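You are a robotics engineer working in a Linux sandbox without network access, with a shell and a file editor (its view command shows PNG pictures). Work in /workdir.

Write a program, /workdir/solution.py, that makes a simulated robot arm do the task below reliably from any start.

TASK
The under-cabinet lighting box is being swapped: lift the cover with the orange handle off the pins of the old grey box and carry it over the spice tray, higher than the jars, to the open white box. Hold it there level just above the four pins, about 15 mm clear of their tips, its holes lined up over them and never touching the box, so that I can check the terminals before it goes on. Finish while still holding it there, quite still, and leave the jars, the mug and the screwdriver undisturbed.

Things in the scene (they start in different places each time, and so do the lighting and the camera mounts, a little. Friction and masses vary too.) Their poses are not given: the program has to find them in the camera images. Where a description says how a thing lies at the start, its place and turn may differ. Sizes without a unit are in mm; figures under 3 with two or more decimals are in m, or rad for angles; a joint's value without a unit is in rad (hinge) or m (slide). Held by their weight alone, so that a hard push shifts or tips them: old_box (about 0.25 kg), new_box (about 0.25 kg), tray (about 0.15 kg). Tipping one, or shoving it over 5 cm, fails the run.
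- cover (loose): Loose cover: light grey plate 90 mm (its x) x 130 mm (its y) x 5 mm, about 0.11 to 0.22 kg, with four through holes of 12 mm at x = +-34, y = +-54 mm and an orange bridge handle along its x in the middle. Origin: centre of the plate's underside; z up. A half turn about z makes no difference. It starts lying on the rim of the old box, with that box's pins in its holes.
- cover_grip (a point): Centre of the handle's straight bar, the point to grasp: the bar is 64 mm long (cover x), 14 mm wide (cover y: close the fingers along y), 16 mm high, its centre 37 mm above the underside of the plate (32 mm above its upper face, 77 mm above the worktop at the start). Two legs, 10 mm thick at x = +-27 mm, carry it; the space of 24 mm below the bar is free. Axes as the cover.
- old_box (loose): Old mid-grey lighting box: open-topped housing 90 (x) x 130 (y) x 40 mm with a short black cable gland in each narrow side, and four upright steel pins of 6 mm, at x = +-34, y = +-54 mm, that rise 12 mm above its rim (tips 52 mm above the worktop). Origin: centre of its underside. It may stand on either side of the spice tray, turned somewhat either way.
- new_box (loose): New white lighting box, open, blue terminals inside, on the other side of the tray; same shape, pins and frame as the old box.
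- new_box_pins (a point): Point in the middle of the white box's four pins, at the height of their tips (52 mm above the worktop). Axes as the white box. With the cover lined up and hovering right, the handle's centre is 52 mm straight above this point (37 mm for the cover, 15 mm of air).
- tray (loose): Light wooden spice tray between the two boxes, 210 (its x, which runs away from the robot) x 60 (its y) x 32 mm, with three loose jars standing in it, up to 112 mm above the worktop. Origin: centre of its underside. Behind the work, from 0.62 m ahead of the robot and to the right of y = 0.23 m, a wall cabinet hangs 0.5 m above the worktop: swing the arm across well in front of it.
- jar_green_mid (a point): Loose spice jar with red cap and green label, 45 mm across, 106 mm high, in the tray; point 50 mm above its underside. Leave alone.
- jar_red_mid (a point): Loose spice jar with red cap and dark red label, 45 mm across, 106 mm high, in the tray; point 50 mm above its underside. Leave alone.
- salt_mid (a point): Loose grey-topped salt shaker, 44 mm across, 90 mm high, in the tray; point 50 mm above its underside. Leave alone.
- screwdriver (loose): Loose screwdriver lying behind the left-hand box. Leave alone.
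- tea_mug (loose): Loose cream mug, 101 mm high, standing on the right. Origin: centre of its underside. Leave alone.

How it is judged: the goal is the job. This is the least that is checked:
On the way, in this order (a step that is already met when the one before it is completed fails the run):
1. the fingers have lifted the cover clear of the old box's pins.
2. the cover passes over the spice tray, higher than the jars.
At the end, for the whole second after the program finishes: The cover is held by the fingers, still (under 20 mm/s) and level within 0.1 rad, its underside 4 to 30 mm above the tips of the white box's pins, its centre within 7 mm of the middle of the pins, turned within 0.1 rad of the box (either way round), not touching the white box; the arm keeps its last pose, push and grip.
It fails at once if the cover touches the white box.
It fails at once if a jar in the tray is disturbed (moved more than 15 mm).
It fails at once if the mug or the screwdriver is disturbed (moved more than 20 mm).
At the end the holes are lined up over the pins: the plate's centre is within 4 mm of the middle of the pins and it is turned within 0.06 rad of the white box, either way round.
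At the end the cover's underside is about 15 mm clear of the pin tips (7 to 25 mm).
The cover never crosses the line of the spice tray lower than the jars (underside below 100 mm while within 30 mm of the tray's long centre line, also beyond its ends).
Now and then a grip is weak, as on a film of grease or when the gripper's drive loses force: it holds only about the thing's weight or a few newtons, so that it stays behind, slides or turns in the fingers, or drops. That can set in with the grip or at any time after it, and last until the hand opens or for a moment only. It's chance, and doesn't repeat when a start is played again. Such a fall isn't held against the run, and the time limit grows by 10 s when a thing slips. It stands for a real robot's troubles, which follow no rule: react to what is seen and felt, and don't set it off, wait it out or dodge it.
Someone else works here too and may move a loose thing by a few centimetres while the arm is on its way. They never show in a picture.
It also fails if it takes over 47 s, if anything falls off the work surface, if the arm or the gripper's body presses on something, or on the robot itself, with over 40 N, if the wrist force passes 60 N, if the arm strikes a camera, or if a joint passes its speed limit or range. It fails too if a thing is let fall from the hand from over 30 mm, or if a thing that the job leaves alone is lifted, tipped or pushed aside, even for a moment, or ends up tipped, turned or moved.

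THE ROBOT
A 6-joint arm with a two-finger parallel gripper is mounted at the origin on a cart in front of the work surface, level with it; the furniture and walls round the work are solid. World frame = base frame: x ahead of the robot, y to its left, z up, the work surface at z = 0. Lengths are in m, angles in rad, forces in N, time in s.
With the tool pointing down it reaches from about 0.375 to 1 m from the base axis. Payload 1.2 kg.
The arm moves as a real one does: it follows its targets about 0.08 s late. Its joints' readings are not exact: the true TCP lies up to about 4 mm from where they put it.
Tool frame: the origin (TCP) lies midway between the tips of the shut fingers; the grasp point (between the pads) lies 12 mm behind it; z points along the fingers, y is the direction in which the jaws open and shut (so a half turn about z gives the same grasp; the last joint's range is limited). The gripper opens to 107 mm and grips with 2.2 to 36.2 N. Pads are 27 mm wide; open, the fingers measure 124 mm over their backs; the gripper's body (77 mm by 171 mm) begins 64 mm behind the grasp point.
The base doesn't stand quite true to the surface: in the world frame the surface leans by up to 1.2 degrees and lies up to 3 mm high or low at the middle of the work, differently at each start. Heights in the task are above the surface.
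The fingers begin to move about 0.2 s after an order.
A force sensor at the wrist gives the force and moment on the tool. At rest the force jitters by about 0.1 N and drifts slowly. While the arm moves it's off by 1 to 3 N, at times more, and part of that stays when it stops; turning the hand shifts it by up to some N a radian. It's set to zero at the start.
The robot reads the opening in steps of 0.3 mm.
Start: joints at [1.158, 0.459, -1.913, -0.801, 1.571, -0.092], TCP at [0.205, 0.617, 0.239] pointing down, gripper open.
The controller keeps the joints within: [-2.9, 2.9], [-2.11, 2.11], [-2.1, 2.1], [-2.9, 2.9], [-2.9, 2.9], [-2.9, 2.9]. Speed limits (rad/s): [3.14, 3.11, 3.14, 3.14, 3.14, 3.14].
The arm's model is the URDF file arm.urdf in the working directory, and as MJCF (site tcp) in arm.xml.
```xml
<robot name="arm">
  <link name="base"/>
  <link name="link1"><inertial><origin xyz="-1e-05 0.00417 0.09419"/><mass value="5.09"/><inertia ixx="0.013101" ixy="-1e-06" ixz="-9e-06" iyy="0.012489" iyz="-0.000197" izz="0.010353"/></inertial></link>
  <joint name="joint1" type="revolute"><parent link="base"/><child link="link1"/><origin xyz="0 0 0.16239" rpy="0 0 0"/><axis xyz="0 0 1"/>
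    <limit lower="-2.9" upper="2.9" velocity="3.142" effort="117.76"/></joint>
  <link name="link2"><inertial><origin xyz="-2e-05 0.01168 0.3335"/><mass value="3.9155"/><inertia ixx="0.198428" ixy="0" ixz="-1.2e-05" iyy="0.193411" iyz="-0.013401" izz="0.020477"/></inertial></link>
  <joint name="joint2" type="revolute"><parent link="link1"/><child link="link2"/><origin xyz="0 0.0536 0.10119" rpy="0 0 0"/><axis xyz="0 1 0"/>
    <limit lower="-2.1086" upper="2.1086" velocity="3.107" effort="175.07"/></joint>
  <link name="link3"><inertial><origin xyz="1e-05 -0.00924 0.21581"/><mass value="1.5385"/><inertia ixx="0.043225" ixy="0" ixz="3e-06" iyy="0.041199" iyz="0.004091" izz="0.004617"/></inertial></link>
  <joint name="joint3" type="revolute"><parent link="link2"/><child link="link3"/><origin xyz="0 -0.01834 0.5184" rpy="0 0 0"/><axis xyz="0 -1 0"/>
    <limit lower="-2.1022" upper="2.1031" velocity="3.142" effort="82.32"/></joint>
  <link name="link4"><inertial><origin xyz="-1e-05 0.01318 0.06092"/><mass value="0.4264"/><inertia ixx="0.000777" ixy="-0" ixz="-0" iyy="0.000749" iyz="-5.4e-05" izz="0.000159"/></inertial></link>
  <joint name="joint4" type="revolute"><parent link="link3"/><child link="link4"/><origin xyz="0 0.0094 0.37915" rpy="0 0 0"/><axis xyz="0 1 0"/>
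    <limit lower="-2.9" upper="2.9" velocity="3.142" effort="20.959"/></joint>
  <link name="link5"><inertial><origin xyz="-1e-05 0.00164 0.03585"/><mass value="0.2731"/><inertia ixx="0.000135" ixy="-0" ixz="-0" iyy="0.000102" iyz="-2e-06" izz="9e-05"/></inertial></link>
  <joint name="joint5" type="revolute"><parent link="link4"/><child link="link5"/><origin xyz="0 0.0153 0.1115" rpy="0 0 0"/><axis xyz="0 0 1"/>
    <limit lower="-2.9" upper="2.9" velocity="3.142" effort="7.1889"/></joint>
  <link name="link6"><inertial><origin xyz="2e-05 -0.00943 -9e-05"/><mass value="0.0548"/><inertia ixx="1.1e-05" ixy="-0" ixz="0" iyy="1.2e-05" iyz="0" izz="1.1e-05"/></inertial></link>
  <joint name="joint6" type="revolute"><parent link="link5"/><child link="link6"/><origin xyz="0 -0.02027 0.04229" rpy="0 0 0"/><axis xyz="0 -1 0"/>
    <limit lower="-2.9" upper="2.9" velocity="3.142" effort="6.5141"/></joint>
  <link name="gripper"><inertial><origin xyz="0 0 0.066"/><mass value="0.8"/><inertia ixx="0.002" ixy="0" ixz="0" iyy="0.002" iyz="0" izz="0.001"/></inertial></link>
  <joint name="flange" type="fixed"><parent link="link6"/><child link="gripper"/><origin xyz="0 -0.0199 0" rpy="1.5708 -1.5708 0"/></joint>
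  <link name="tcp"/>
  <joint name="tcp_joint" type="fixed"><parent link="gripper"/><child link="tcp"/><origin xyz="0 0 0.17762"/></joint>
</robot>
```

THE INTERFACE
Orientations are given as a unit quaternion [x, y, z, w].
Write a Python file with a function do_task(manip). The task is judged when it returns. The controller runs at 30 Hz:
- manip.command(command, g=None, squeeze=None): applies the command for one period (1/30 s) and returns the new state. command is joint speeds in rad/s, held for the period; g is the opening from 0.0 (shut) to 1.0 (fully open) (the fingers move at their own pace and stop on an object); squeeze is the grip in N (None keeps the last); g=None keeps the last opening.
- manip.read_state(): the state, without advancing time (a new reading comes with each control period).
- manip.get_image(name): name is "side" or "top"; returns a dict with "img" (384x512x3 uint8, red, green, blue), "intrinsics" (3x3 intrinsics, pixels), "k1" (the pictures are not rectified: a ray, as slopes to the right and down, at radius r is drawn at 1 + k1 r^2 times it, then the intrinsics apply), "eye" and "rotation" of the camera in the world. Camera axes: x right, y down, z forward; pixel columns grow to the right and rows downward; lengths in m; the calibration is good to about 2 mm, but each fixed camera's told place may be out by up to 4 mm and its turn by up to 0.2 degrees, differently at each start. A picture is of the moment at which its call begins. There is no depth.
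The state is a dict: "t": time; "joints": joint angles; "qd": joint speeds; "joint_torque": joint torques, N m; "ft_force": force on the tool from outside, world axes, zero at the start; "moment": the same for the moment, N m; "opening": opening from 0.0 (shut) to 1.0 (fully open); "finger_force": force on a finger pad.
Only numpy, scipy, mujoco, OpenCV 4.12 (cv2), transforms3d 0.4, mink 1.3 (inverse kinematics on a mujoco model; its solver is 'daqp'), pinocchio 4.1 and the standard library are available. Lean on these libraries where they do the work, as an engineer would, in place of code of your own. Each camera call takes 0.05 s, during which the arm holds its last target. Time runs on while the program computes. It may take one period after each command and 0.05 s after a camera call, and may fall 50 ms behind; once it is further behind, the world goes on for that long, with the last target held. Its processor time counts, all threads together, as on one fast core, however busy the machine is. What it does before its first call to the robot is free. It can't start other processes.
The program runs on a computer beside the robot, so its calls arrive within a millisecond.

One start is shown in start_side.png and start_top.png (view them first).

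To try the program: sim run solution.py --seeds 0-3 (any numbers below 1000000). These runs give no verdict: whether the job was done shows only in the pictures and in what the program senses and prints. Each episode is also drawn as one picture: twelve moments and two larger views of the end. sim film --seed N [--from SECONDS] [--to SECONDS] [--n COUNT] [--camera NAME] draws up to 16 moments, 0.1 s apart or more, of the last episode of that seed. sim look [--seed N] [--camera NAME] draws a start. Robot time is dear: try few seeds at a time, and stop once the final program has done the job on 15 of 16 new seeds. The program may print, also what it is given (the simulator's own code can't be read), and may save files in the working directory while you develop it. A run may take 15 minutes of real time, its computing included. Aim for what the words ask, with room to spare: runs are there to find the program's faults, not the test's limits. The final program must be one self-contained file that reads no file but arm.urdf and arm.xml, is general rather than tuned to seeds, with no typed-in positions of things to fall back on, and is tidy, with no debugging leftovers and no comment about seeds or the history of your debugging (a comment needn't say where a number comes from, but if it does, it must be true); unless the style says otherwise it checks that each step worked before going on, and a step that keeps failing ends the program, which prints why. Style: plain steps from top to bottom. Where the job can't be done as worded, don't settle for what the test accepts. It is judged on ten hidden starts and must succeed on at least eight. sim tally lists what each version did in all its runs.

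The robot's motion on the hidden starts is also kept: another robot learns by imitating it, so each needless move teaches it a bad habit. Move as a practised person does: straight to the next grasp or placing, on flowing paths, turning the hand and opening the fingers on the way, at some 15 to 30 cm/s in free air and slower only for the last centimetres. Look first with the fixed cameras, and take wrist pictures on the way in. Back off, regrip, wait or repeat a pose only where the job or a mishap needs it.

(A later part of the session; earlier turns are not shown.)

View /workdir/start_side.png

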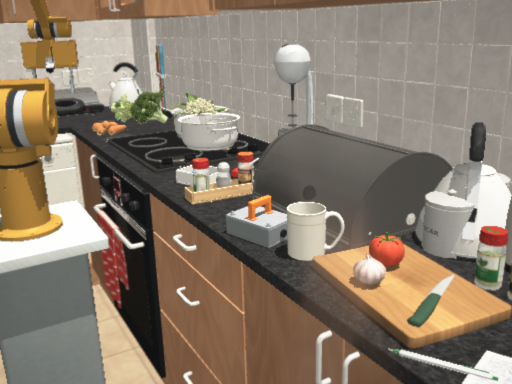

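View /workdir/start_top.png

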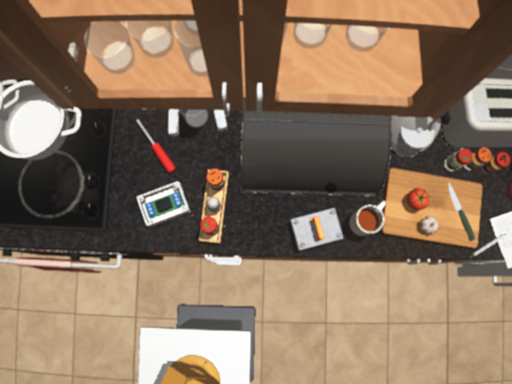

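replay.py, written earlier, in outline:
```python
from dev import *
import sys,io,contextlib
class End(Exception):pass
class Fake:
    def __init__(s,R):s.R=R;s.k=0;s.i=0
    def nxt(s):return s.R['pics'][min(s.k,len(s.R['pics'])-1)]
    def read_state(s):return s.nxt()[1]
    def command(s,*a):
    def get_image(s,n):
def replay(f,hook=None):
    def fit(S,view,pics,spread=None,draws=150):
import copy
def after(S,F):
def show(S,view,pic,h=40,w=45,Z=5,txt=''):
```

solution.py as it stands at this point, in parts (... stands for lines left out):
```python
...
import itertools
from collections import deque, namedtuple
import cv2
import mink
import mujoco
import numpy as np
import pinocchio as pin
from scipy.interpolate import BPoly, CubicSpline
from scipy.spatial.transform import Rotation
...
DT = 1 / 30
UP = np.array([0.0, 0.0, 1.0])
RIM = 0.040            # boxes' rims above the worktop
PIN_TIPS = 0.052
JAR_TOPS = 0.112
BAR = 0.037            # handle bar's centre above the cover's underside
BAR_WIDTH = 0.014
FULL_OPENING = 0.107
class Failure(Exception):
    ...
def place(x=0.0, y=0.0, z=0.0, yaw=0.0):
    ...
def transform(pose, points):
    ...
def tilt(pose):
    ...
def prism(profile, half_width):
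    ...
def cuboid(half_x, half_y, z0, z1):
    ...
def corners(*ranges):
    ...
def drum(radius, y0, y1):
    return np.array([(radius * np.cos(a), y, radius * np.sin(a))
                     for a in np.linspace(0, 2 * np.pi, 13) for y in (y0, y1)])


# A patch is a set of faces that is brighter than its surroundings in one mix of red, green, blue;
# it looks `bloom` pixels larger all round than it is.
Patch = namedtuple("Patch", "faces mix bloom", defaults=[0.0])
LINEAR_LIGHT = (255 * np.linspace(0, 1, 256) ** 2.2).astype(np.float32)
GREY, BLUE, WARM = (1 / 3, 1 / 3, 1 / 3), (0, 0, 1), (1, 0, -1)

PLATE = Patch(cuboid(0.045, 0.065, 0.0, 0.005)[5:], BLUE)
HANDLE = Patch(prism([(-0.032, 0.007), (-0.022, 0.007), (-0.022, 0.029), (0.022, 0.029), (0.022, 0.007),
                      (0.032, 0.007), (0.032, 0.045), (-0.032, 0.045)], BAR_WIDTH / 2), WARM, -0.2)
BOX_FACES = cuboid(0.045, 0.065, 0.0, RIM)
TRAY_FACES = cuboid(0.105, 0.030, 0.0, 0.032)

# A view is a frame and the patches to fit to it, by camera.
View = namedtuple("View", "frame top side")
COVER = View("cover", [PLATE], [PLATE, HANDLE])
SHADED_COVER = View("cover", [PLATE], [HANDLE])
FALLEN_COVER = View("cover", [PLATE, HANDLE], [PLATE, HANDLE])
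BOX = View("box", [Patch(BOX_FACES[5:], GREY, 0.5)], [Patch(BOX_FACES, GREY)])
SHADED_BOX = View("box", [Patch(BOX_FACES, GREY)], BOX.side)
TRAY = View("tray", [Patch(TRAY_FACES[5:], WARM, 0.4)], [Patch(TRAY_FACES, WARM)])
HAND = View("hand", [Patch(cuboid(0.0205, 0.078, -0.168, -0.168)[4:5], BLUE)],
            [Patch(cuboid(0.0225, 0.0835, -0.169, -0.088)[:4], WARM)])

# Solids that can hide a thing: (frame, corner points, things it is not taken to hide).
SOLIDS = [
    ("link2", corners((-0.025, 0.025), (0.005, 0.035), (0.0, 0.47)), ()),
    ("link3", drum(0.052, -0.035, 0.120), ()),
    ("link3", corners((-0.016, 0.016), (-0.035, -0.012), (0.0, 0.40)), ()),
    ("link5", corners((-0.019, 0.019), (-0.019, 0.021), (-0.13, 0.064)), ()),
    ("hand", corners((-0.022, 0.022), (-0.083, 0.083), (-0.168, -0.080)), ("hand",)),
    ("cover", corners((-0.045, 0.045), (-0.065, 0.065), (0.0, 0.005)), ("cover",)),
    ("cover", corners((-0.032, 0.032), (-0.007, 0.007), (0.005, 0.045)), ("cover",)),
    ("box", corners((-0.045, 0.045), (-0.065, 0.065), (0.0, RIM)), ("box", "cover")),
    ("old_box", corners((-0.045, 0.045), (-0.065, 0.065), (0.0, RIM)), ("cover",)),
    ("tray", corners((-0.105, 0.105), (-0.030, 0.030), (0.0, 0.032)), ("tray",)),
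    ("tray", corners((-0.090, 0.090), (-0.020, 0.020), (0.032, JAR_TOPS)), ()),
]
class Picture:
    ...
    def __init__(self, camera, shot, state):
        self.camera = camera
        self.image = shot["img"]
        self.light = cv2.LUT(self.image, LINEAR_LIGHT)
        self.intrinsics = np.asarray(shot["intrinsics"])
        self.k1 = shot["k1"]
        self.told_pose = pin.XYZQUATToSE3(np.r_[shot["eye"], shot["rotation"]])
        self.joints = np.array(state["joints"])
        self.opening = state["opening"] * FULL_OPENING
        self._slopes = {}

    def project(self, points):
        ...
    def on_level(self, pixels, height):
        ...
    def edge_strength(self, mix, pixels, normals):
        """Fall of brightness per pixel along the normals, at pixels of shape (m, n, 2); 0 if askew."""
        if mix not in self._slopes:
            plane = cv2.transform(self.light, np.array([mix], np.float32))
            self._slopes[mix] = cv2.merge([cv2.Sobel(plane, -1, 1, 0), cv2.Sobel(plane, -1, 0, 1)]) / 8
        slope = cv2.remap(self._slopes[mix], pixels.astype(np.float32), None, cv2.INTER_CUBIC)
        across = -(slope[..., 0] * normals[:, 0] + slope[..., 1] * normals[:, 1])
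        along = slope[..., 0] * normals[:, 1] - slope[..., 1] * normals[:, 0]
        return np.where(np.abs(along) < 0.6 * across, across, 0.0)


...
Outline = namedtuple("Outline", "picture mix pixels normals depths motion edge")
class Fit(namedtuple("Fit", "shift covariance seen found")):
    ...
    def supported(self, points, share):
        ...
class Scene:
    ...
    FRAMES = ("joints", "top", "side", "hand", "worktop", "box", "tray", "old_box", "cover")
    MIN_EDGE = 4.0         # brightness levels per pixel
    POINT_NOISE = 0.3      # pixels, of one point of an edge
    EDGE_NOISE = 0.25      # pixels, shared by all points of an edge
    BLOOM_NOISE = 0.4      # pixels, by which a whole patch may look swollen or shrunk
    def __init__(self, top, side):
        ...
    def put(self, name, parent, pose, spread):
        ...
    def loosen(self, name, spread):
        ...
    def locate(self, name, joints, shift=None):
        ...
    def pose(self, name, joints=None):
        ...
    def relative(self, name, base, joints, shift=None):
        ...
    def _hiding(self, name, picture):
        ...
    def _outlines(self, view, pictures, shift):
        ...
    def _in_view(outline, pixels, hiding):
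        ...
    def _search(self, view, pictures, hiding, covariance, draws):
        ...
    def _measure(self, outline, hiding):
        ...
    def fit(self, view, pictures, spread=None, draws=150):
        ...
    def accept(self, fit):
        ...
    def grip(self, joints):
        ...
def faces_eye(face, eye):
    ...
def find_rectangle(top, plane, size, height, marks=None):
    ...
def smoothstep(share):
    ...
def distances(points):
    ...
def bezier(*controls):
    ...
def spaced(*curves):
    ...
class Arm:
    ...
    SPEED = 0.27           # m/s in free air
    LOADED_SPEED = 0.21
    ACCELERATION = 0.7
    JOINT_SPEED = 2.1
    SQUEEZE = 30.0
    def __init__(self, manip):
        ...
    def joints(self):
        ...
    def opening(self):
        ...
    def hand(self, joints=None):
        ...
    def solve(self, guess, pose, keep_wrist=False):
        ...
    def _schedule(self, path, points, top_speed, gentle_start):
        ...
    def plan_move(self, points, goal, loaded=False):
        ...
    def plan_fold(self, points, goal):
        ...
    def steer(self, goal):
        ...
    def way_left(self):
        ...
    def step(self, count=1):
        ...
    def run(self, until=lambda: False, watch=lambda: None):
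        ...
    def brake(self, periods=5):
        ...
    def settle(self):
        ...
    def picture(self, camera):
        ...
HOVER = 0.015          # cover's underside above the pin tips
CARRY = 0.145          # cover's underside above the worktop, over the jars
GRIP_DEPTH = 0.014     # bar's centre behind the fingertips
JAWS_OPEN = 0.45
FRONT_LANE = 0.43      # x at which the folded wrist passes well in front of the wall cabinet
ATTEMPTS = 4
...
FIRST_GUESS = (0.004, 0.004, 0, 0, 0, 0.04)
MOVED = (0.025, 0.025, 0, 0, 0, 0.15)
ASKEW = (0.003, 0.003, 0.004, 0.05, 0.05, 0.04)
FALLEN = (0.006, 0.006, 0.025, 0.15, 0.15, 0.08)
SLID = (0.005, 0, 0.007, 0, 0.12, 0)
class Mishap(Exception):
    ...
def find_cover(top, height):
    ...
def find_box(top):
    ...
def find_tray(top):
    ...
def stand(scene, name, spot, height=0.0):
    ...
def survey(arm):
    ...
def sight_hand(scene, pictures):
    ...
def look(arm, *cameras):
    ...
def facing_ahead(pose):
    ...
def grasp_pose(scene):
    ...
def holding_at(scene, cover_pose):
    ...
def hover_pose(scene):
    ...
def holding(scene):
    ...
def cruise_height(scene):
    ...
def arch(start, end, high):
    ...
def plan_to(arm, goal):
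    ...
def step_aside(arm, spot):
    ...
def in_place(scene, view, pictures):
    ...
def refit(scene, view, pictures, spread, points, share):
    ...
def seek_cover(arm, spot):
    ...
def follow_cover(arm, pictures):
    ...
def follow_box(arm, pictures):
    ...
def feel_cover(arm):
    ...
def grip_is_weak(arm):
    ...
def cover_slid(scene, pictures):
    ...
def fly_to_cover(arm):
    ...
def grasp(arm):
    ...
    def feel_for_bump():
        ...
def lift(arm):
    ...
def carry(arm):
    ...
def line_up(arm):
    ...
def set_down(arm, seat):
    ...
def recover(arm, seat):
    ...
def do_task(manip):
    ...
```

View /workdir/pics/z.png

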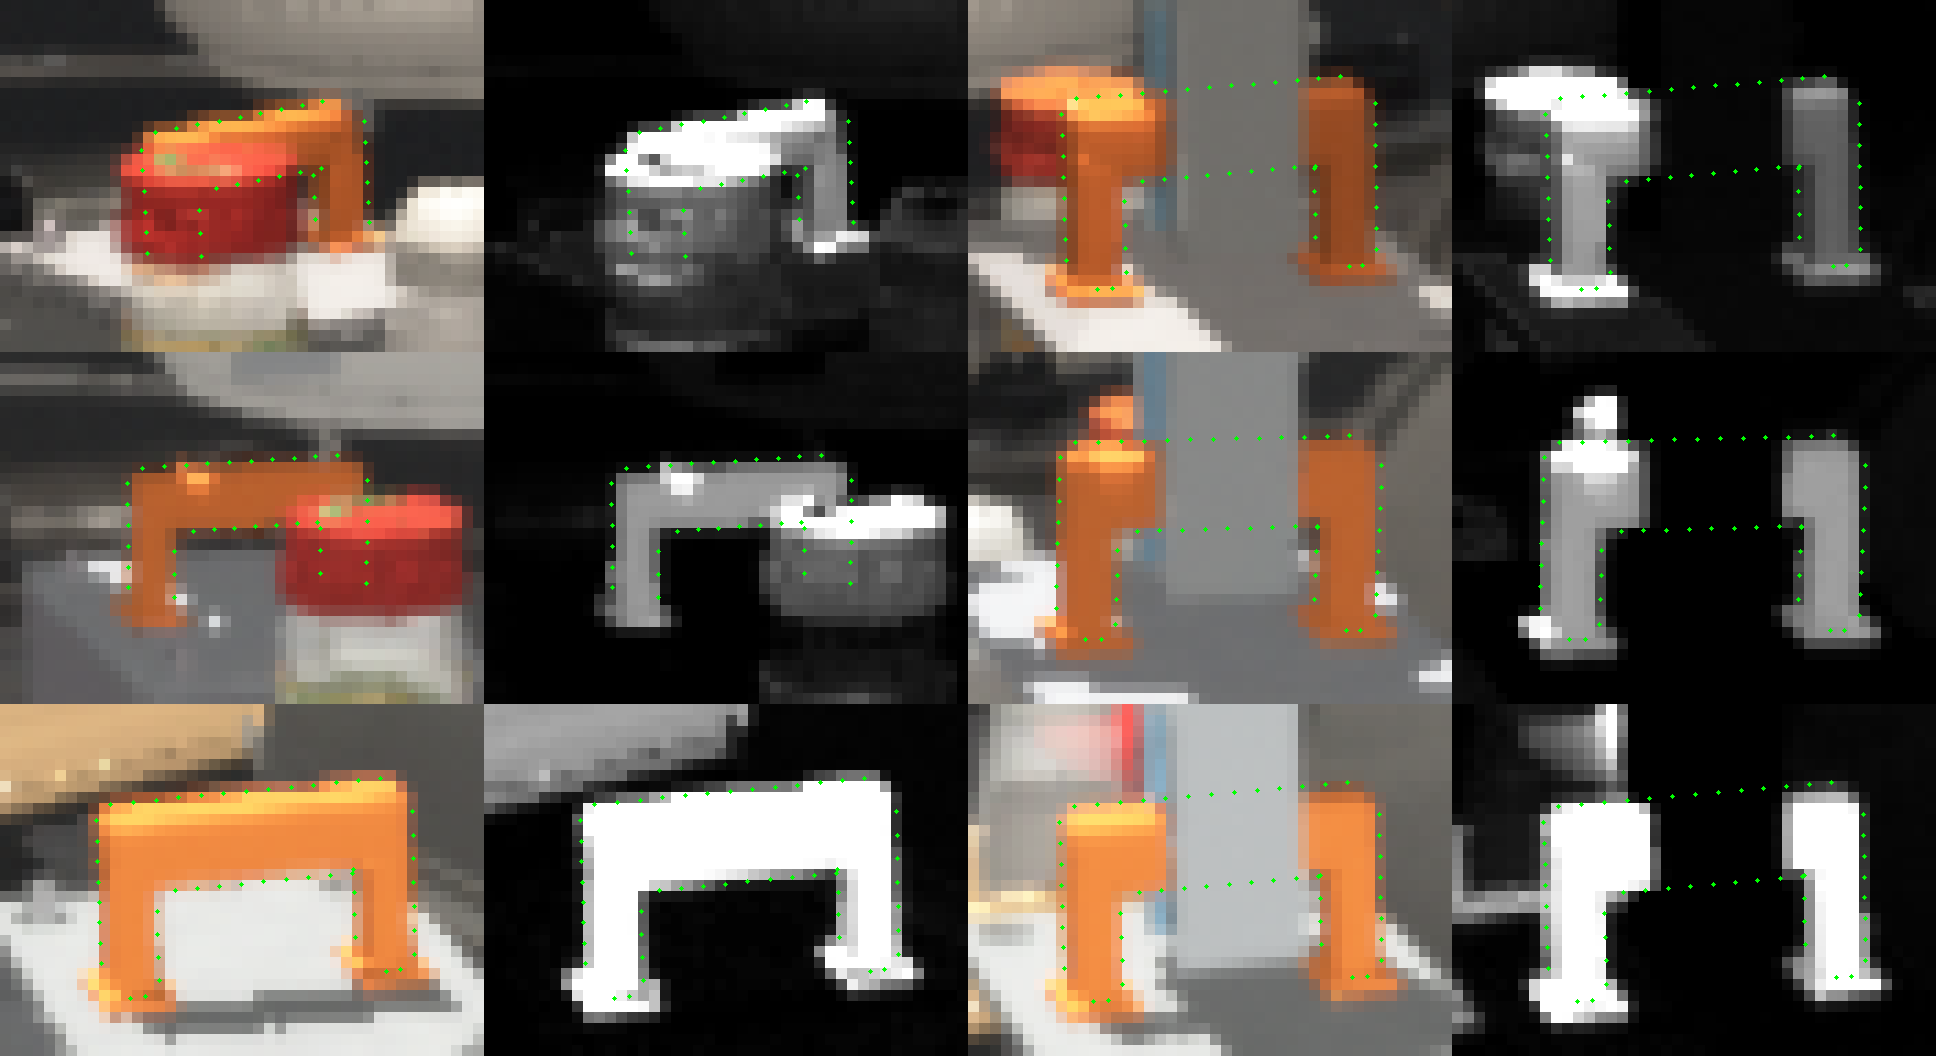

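```bash
cd /workdir; python - <<'E'
s=open('solution.py').read()
s=s.replace('''        self.light = cv2.LUT(self.image, LINEAR_LIGHT)
''','')
s=s.replace('''            plane = cv2.transform(self.light, np.array([mix], np.float32))
''','''            weights = np.array([mix], np.float32)
            if mix == WARM:    # the pictures carry colour at half resolution
                plane = cv2.GaussianBlur(cv2.transform(self.image.astype(np.float32), weights), (5, 5), 0.8)
            else:
                plane = cv2.transform(cv2.LUT(self.image, LINEAR_LIGHT), weights)
''')
a=s.index('HANDLE = Patch');b=s.index('BOX_FACES =')
s=s[:a]+'''HALF_HANDLE = [(0.022, 0.029), (0.022, 0.008), (0.018, 0.008), (0.018, 0.004), (0.036, 0.004),
               (0.036, 0.008), (0.032, 0.008), (0.032, 0.045)]
HANDLE = Patch(prism([(-x, z) for x, z in HALF_HANDLE[::-1]] + HALF_HANDLE, BAR_WIDTH / 2), WARM, -0.2)
'''+s[b:]
s=s.replace('''    ("cover", corners((-0.045''','''    ("hand", corners((-0.055, -0.022), (-0.014, 0.014), (-0.105, -0.076)), ()),
    ("cover", corners((-0.045''')
open('solution.py','w').write(s)
E
cat > t9.py <<'E'
from replay import *
from collections import defaultdict
A=defaultdict(list)
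names={id(v):k for k,v in vars(solution).items() if isinstance(v,View)}
def hook(k,S,view,pics,spread,F):
    if spread is not None or F.found<.5*F.seen or F.found<10:return
    S=after(S,F)
    for p in pics:
        H={p:S._hiding(view.frame,p)};T=S.relative(view.frame,p.camera,p.joints)[0]
        for j,ol in enumerate(S._outlines(view,[p],None)):
            v,g=S._measure(ol,H)
            for e in set(ol.edge):
                m=ol.edge==e
                if np.isfinite(g[m]).sum()<2:continue
                n=ol.normals[m][0];d=('R' if n[0]>0 else 'L') if abs(n[0])>abs(n[1]) else ('D' if n[1]>0 else 'U')
                if view.frame=='hand' and p.camera=='side' and d in 'UD':
                    d+=' end' if np.ptp(ol.depths[m])<.03 and m.sum()<11 else ' long'
                A[names[id(view)],p.camera,j,d].append(np.nanmedian(g[m]))
with contextlib.redirect_stdout(io.StringIO()):
    for f in sorted(glob.glob('rec/e*')):replay(f,hook)
for k in sorted(A):print(k,len(A[k]),'%.2f +- %.2f'%(np.mean(A[k]),np.std(A[k])))
E
python t9.py; python replay.py 293572:cover:2:9 ; python - <<'E'
import pickle,glob
R=pickle.load(open(glob.glob('/workdir/rec/e293572*')[0],'rb'))
for c,g,s in R['steps'][::2]:
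    if 3.7<s['t']<7.5: print('%.2f'%s['t'],g,round(s['opening'],3),round(s['finger_force'],1),s['ft_force'].round(1))
E
```

View /workdir/pics/z.png

```text
('BOX', 'side', 0, 'D') 3 -0.06 +- 0.18
('BOX', 'side', 0, 'L') 6 -0.00 +- 0.24
('BOX', 'side', 0, 'R') 2 -0.16 +- 0.08
('BOX', 'side', 0, 'U') 4 -0.02 +- 0.13
('BOX', 'top', 0, 'D') 4 -0.01 +- 0.10
('BOX', 'top', 0, 'L') 4 -0.02 +- 0.14
('BOX', 'top', 0, 'R') 4 -0.03 +- 0.14
('BOX', 'top', 0, 'U') 4 -0.02 +- 0.12
('COVER', 'side', 0, 'D') 4 0.29 +- 0.05
('COVER', 'side', 0, 'L') 2 0.03 +- 0.02
('COVER', 'side', 0, 'R') 2 -0.03 +- 0.03
('COVER', 'side', 0, 'U') 3 0.07 +- 0.10
('COVER', 'side', 1, 'D') 8 0.01 +- 0.27
('COVER', 'side', 1, 'L') 5 -0.31 +- 0.11
('COVER', 'side', 1, 'R') 5 -0.20 +- 0.07
('COVER', 'side', 1, 'U') 3 0.28 +- 0.07
('COVER', 'top', 0, 'D') 4 0.11 +- 0.08
('COVER', 'top', 0, 'L') 4 0.11 +- 0.11
('COVER', 'top', 0, 'R') 4 0.11 +- 0.10
('COVER', 'top', 0, 'U') 4 0.11 +- 0.09
('HAND', 'side', 0, 'D end') 26 0.31 +- 0.25
('HAND', 'side', 0, 'D long') 12 0.14 +- 0.10
('HAND', 'side', 0, 'L') 34 -0.30 +- 0.18
('HAND', 'side', 0, 'R') 32 -0.62 +- 0.30
('HAND', 'side', 0, 'U end') 25 0.32 +- 0.28
('HAND', 'side', 0, 'U long') 14 0.42 +- 0.28
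('HAND', 'top', 0, 'D') 30 0.20 +- 0.25
('HAND', 'top', 0, 'L') 12 0.84 +- 0.52
('HAND', 'top', 0, 'R') 24 0.50 +- 0.59
('HAND', 'top', 0, 'U') 30 0.23 +- 0.22
('SHADED_BOX', 'side', 0, 'D') 8 0.02 +- 0.08
('SHADED_BOX', 'side', 0, 'L') 17 -0.10 +- 0.23
('SHADED_BOX', 'side', 0, 'R') 9 -0.26 +- 0.16
('SHADED_BOX', 'side', 0, 'U') 12 -0.10 +- 0.18
('SHADED_BOX', 'top', 0, 'D') 12 -0.08 +- 0.38
('SHADED_BOX', 'top', 0, 'L') 9 0.40 +- 0.14
('SHADED_BOX', 'top', 0, 'R') 9 0.41 +- 0.08
('SHADED_BOX', 'top', 0, 'U') 9 0.36 +- 0.12
('SHADED_COVER', 'side', 0, 'D') 23 0.09 +- 0.21
('SHADED_COVER', 'side', 0, 'L') 29 -0.06 +- 0.20
('SHADED_COVER', 'side', 0, 'R') 31 -0.06 +- 0.15
('SHADED_COVER', 'side', 0, 'U') 17 -0.07 +- 0.19
('SHADED_COVER', 'top', 0, 'D') 4 0.18 +- 0.15
('SHADED_COVER', 'top', 0, 'L') 3 0.10 +- 0.10
('SHADED_COVER', 'top', 0, 'R') 4 0.17 +- 0.12
('SHADED_COVER', 'top', 0, 'U') 2 0.11 +- 0.08
('TRAY', 'side', 0, 'D') 8 0.12 +- 0.07
('TRAY', 'side', 0, 'L') 4 -0.04 +- 0.12
('TRAY', 'side', 0, 'R') 2 -0.28 +- 0.02
('TRAY', 'side', 0, 'U') 5 0.31 +- 0.17
('TRAY', 'top', 0, 'D') 4 0.50 +- 0.11
('TRAY', 'top', 0, 'L') 4 0.65 +- 0.12
('TRAY', 'top', 0, 'R') 4 0.51 +- 0.11
('TRAY', 'top', 0, 'U') 3 0.57 +- 0.11
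2 cover 71/71 [-0.18  0.07  0.    0.    0.   -2.54]
2 cover 7/7 [-0.12 -0.04  0.    0.    0.    0.25]
4 cover 41/42 [ 0.   -0.08  0.    0.    0.   -1.86]
6 cover 21/22 [0.02 0.   0.08 0.09 5.37 0.05]
6 cover* 22/22 [-0.34  0.    0.01  0.03 23.46  0.11]
9 cover 17/36 [ 0.24 -0.   -0.61 -0.03 -1.6   0.06]
9 cover* 28/36 [  0.68   0.    -4.65  -0.11 -10.98  -0.03]
the cover has slid in the fingers; allowing for it
(diverged at picture 13 of 29 )
3.72 0.0 0.449 0.0 [-0.4 -3.  -0.2]
3.78 0.0 0.449 0.0 [-0.6 -3.2 -0.3]
3.85 0.0 0.428 0.0 [-0.8 -3.4 -0.1]
3.92 0.0 0.328 0.0 [-0.6 -3.3  0.1]
3.98 0.0 0.206 0.0 [-0.6 -3.2  0.2]
4.05 0.0 0.129 30.0 [-0.6 -3.2 -0.2]
4.12 0.0 0.129 30.0 [-0.5 -3.2  0.1]
4.18 0.0 0.129 30.0 [-0.4 -3.   0.2]
4.25 0.0 0.129 30.0 [-0.6 -2.9 -2. ]
4.32 0.0 0.129 30.0 [-0.8 -3.3 -2.2]
4.38 0.0 0.129 30.0 [-0.2 -3.3 -1.8]
4.45 0.0 0.129 30.0 [-0.3 -2.2 -1.6]
4.52 0.0 0.129 30.0 [-1.  -2.8 -1.9]
4.58 0.0 0.129 30.0 [-0.3 -3.  -2. ]
4.65 0.0 0.129 30.0 [ 0.  -2.5 -2.6]
4.72 0.0 0.129 30.0 [-0.7 -2.6 -1.8]
4.78 0.0 0.129 30.0 [-1.7 -3.5 -2.3]
4.85 0.0 0.129 30.0 [-1.7 -1.9 -2.8]
4.97 0.0 0.129 30.0 [-0.7 -2.  -3.2]
5.08 0.0 0.129 30.0 [-0.6 -1.7 -1.1]
5.15 0.0 0.129 30.0 [ 1.2 -0.7 -2. ]
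5.22 0.0 0.129 30.0 [-0.2 -2.8 -1.2]
5.28 0.0 0.129 30.0 [-0.4 -3.  -1.2]
5.35 0.0 0.129 30.0 [-0.4 -1.5 -2.4]
5.42 0.0 0.129 30.0 [ 0.1 -2.8 -1.9]
5.48 0.0 0.129 30.0 [-0.4 -2.8 -2.5]
5.55 0.0 0.129 30.0 [ 0.2 -3.  -2.9]
5.62 0.0 0.129 30.0 [-0.1 -2.9 -2.6]
5.68 0.0 0.129 30.0 [-0.7 -3.5 -2. ]
5.75 0.0 0.129 30.0 [-0.4 -1.5 -1.6]
5.82 0.0 0.129 30.0 [-0.9 -3.3  0.1]
5.88 0.0 0.129 30.0 [-1.1 -3.3 -1.1]
5.95 0.0 0.129 30.0 [-2.  -3.  -1.5]
6.02 0.0 0.129 16.3 [-0.8 -2.9 -2.2]
6.08 0.0 0.129 30.0 [-0.2 -2.6 -1.4]
6.20 0.0 0.129 30.0 [-1.4 -1.7 -2.2]
6.27 0.0 0.129 30.0 [-1.2 -0.6 -2.6]
6.33 0.0 0.129 30.0 [-1.3 -2.5 -2.4]
6.40 0.0 0.129 30.0 [-0.9 -2.6 -2.5]
6.47 0.0 0.129 30.0 [-0.3 -3.3 -2.7]
6.53 0.0 0.129 30.0 [-0.4 -2.6 -3.5]
6.60 0.0 0.129 30.0 [-0.9 -1.8 -2.3]
6.67 0.0 0.129 30.0 [ 0.5 -1.6 -1.2]
6.73 0.0 0.129 30.0 [-1.5 -3.  -0.8]
6.80 0.0 0.129 30.0 [-1.4 -2.9 -2.1]
6.87 0.0 0.129 30.0 [-0.5 -1.1 -3.1]
6.93 0.0 0.129 30.0 [-0.8 -2.3 -2.6]
7.00 0.0 0.129 30.0 [ 0.1 -2.6 -1.7]
7.12 0.0 0.129 30.0 [-1.5 -2.6 -1.2]
7.23 0.0 0.129 30.0 [-1.3 -3.7 -2.6]
7.30 0.0 0.129 30.0 [-1.1 -2.8 -1.3]
7.37 0.0 0.129 30.0 [-0.6 -2.7 -2.2]
7.43 0.0 0.129 30.0 [-1.  -2.8 -2.3]
```

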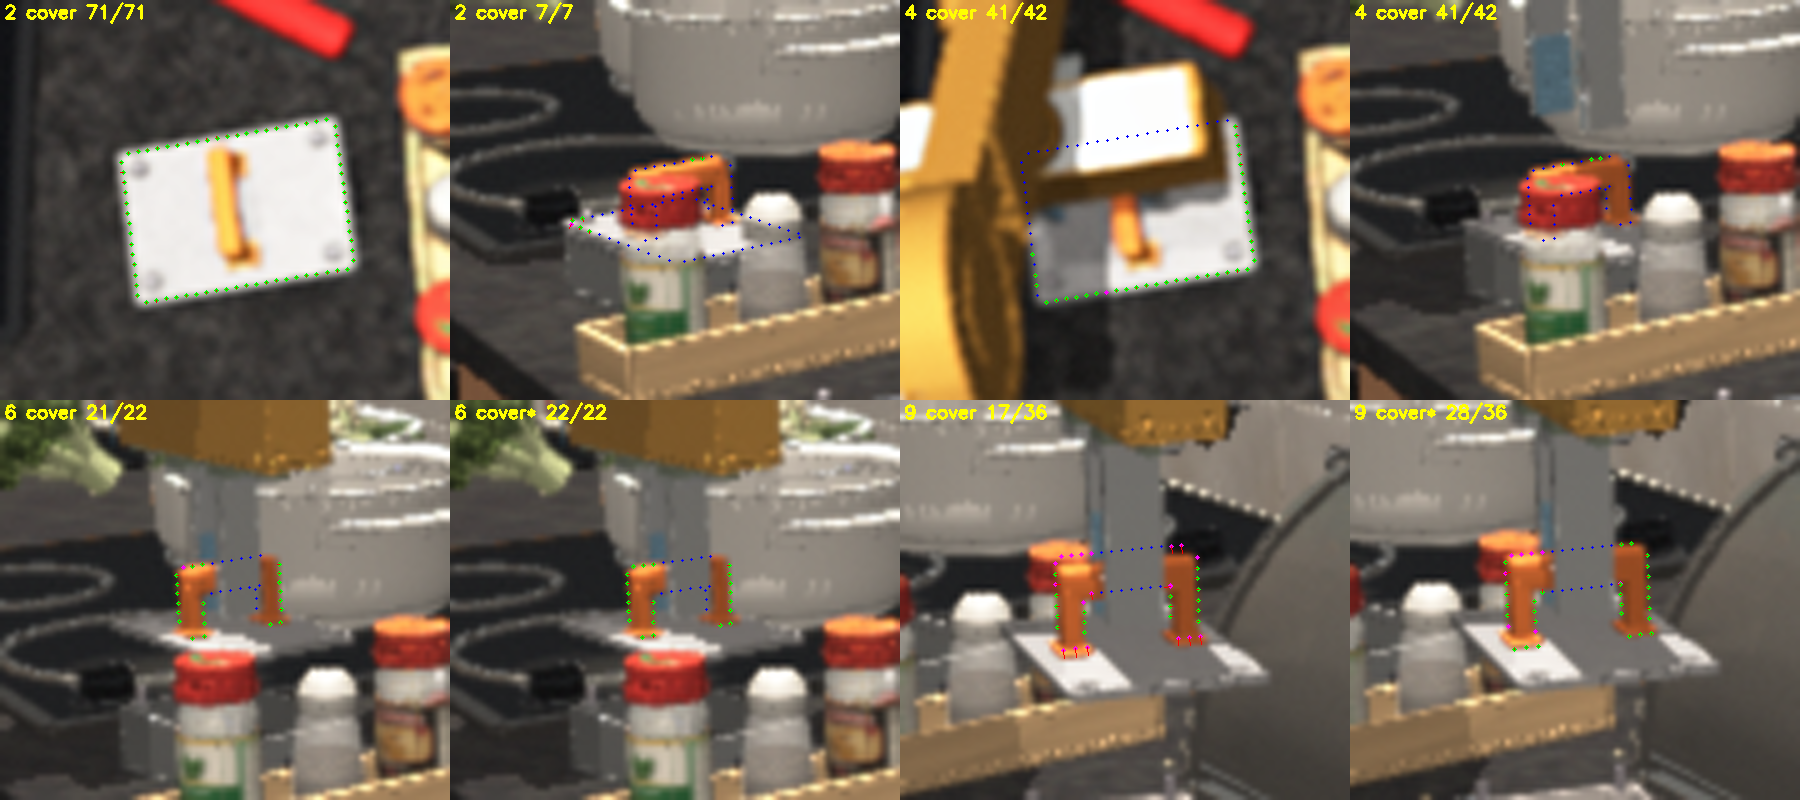

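```bash
cd /workdir; cat > calib.py <<'E'
from replay import *
import re
def hand(d):
    sh=lambda F,x,y:[[(a+x,b+y,c) for a,b,c in f] for f in F]
    return View('hand',[Patch(sh(cuboid(d[0],d[1],d[2],d[2])[4:5],d[7],d[8]),BLUE)],[Patch(sh(cuboid(d[3],d[4],d[5],d[6])[:4],d[9],d[10]),WARM)])
d=np.array([.021,.0796,-.169,.0215,.0825,-.170,-.0873,0,0,0,0])
def rows(S,view,p,d=None):
    H={p:S._hiding(view.frame,p)};out=[]
    for ol in S._outlines(view,[p],None):
        v,g=S._measure(ol,H)
        if d is not None:alt=[next(S._outlines(hand(d+1e-5*e),[p],None)) for e in np.eye(len(d))]
        for e in set(ol.edge):
            m=ol.edge==e;h=m&np.isfinite(g)
            if h.sum()<3:continue
            n=ol.normals[m][0]
            sr=np.zeros(11) if d is None else np.array([(a.pixels[a.edge==e].mean(0)-ol.pixels[m].mean(0))@n/1e-5 if (a.edge==e).any() else 0 for a in alt])
            out.append((np.median(g[h]),np.einsum('i,nij->j',n,ol.motion[h])/h.sum(),sr,view.frame+p.camera))
    return out
for it in range(2):
  solution.HAND=hand(d);N=np.zeros((11,11));b=np.zeros(11);runs=[]
  for f in sorted(glob.glob('rec/e*')):
    R=pickle.load(open(f,'rb'));M=[];box=[]
    seen=set()
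    def tot(S):
        x=np.zeros(54);x[:6]=S.offsets
        for n in S.local:
            ref=told[n] if n in told else place(x=.5) if n=='worktop' else place() if n=='hand' else refs.setdefault((n,S.parents[n]),S.local[n])
            x[S.slots[n]]=pin.log6(ref.inverse()*S.local[n]).vector
        return x
    told={n:Picture(n,i,s).told_pose for n,s,i in R['pics'][:2]};refs={};stop=[0]
    def hook(k,S,view,pics,spread,F):
        if k>12 or spread is not None or F.found<.5*F.seen:return
        S=after(S,F);x=tot(S);p=pics[-1]
        if k==2:rr=rows(S,view,p)
        elif view.frame=='hand':rr=rows(S,view,p,d)
        else:return
        for g,r,s,t in rr:M.append((g+r@x,np.r_[r,np.zeros(6)],s,t))
        if view.frame=='hand' and holding(S) and not stop[0] and k<=(9 if True else 0):
            if p.camera=='top' and abs(S.relative('cover','box',p.joints)[0].translation[1])<.1:return
            for g,r,s,t in rows(S,SHADED_COVER,p):
                if p.camera=='side' and k>7:continue
                r2=np.r_[r,r[48:]];r2[48:54]=0;M.append((g+r@x,r2,s,'held'+t))
    with contextlib.redirect_stdout(io.StringIO()):replay(f,hook)
    z=np.array([m[0] for m in M]);H=np.array([m[1] for m in M]);G=np.array([m[2] for m in M]);tags=np.array([m[3] for m in M])
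    P=np.diag(np.square(np.r_[[.002]*6,([.002]*3+[.0018]*3)*2,[.0004]*3+[.001]*3,0,0,.002,.011,.011,0,[.01,.01,0,0,0,.1]*4,.005,.0002,.005,.003,.03,.003]))
    w=np.full(len(z),.3**2)
    for _ in range(4):
        Si=np.linalg.inv(H@P@H.T+np.diag(w));res=w*(Si@z);w=.25**2*(1+(res/.5)**2)
    N+=G.T@Si@G;b+=G.T@Si@z;runs.append((tags,res,P@H.T@Si@z))
  k=7;dd=np.linalg.solve(N,b);print('all ',(d+dd)*1e3,'\n +-',np.sqrt(np.diag(np.linalg.inv(N)))*1e3)
  d[:k]+=np.linalg.solve(N[:k,:k],b[:k]);print('sym ',d*1e3)
T=np.concatenate([r[0] for r in runs]);Rs=np.concatenate([r[1] for r in runs])
for t in sorted(set(T)):print(t,(T==t).sum(),Rs[T==t].mean().round(2),Rs[T==t].std().round(2))
X=np.array([r[2][:30] for r in runs])*1e3;print(X.mean(0),'\n',X.std(0))
E
python calib.py
```

```text
all  [  21.11   80.63 -174.79   21.23   83.39 -174.57  -91.57    0.53   -0.33    1.09   -0.07] 
 +- [0.11 0.16 1.6  0.18 0.63 0.93 0.98 0.87 0.49 1.01 1.87]
sym  [  21.11   80.62 -175.24   21.28   83.25 -174.55  -91.53    0.      0.      0.      0.  ]
all  [  21.15   80.79 -174.61   21.18   83.56 -175.23  -92.15    0.33   -0.13    0.92    0.16] 
 +- [0.1  0.13 1.45 0.18 0.62 0.9  0.95 0.85 0.44 1.   1.82]
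sym  [  21.15   80.77 -175.26   21.23   83.4  -175.19  -92.1     0.      0.      0.      0.  ]
boxside 16 -0.01 0.12
boxtop 16 -0.01 0.1
coverside 31 -0.0 0.23
covertop 16 0.1 0.07
handside 82 -0.0 0.19
handtop 75 0.04 0.23
heldcoverside 21 -0.09 0.18
heldcovertop 9 0.1 0.5
trayside 19 -0.07 0.22
traytop 11 0.2 0.17
[-2.37  0.27 -0.53  0.35  0.49  0.45 -0.79  0.42  0.36  0.63 -0.46 -1.    0.63  0.56 -0.11 -0.76 -0.25  0.27  0.03 -0.02 -0.03 -0.02  0.01  0.11  0.    0.    0.08  9.39
 -2.28  0.  ] 
 [0.43 1.13 0.94 0.36 0.28 0.19 0.9  1.27 0.88 0.9  0.72 1.26 1.08 0.64 1.2  1.82 1.21 1.17 0.04 0.06 0.06 0.06 0.12 0.05 0.   0.   1.47 8.86 7.73 0.  ]
```

```bash
cd /workdir; python - <<'E'
s=open('calib.py').read()
s=s.replace("d=np.array([.021,.0796,-.169,.0215,.0825,-.170,-.0873,0,0,0,0])","d=np.array([.0211,.0807,-.175,.0212,.0834,-.175,-.092,0,0,0,0,0])").replace('zeros(11)','zeros(12)').replace('(11,11)','(12,12)')
s=s.replace("            out.append((np.median(g[h]),np.einsum('i,nij->j',n,ol.motion[h])/h.sum(),sr,","            row=np.einsum('i,nij->j',n,ol.motion[h])/h.sum();sr[11]=row[:6]@QD.get(p.joints.tobytes(),np.zeros(6))\n            out.append((np.median(g[h]),row,sr,")
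s=s.replace("M=[];box=[]","M=[];QD={np.array(s['joints']).tobytes():s['qd'] for n,s,i in R['pics']}")
open('calib.py','w').write(s)
s=open('solution.py').read()
s=s.replace('cuboid(0.0205, 0.078, -0.168, -0.168)','cuboid(0.0211, 0.0807, -0.175, -0.175)').replace('cuboid(0.0225, 0.0835, -0.169, -0.088)','cuboid(0.0212, 0.0834, -0.175, -0.092)').replace('(-0.083, 0.083), (-0.168, -0.080)','(-0.084, 0.084), (-0.175, -0.085)').replace('WARM, 0.4)','WARM, 0.9)')
open('solution.py','w').write(s)
E
python calib.py
```

```text
all  [  21.14   80.81 -174.81   21.18   83.58 -175.25  -92.17    0.3    -0.22    0.68    0.32   -1.44] 
 +- [0.1  0.13 1.46 0.18 0.62 0.9  0.95 0.86 0.44 1.   1.81 0.7 ]
sym  [  21.14   80.81 -175.23   21.21   83.47 -175.34  -92.27    0.      0.      0.      0.      0.  ]
all  [  21.14   80.83 -174.83   21.17   83.59 -175.28  -92.18    0.31   -0.16    0.67    0.36   -1.4 ] 
 +- [0.1  0.13 1.46 0.18 0.62 0.9  0.95 0.86 0.44 1.   1.81 0.7 ]
sym  [  21.15   80.84 -175.26   21.19   83.47 -175.36  -92.27    0.      0.      0.      0.      0.  ]
boxside 16 -0.01 0.1
boxtop 16 -0.01 0.1
coverside 31 -0.01 0.24
covertop 16 0.11 0.08
handside 82 -0.01 0.19
handtop 74 0.0 0.23
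heldcoverside 21 -0.09 0.18
heldcovertop 9 -0.0 0.19
trayside 19 0.03 0.17
traytop 12 0.03 0.06
[-2.4   0.64 -0.35  0.13  0.69  0.45 -0.68  0.28  0.08  0.55 -0.47 -0.98  0.63  0.27 -0.02 -0.58 -0.17  0.15  0.03 -0.03  0.    0.03 -0.    0.11  0.    0.    0.39  8.76
 -1.05  0.  ] 
 [0.47 1.1  0.85 0.32 0.34 0.24 0.9  1.32 0.89 0.89 0.75 1.32 1.1  0.6  1.2  1.8  1.2  1.16 0.04 0.05 0.06 0.1  0.1  0.06 0.   0.   1.39 8.13 6.81 0.  ]
```

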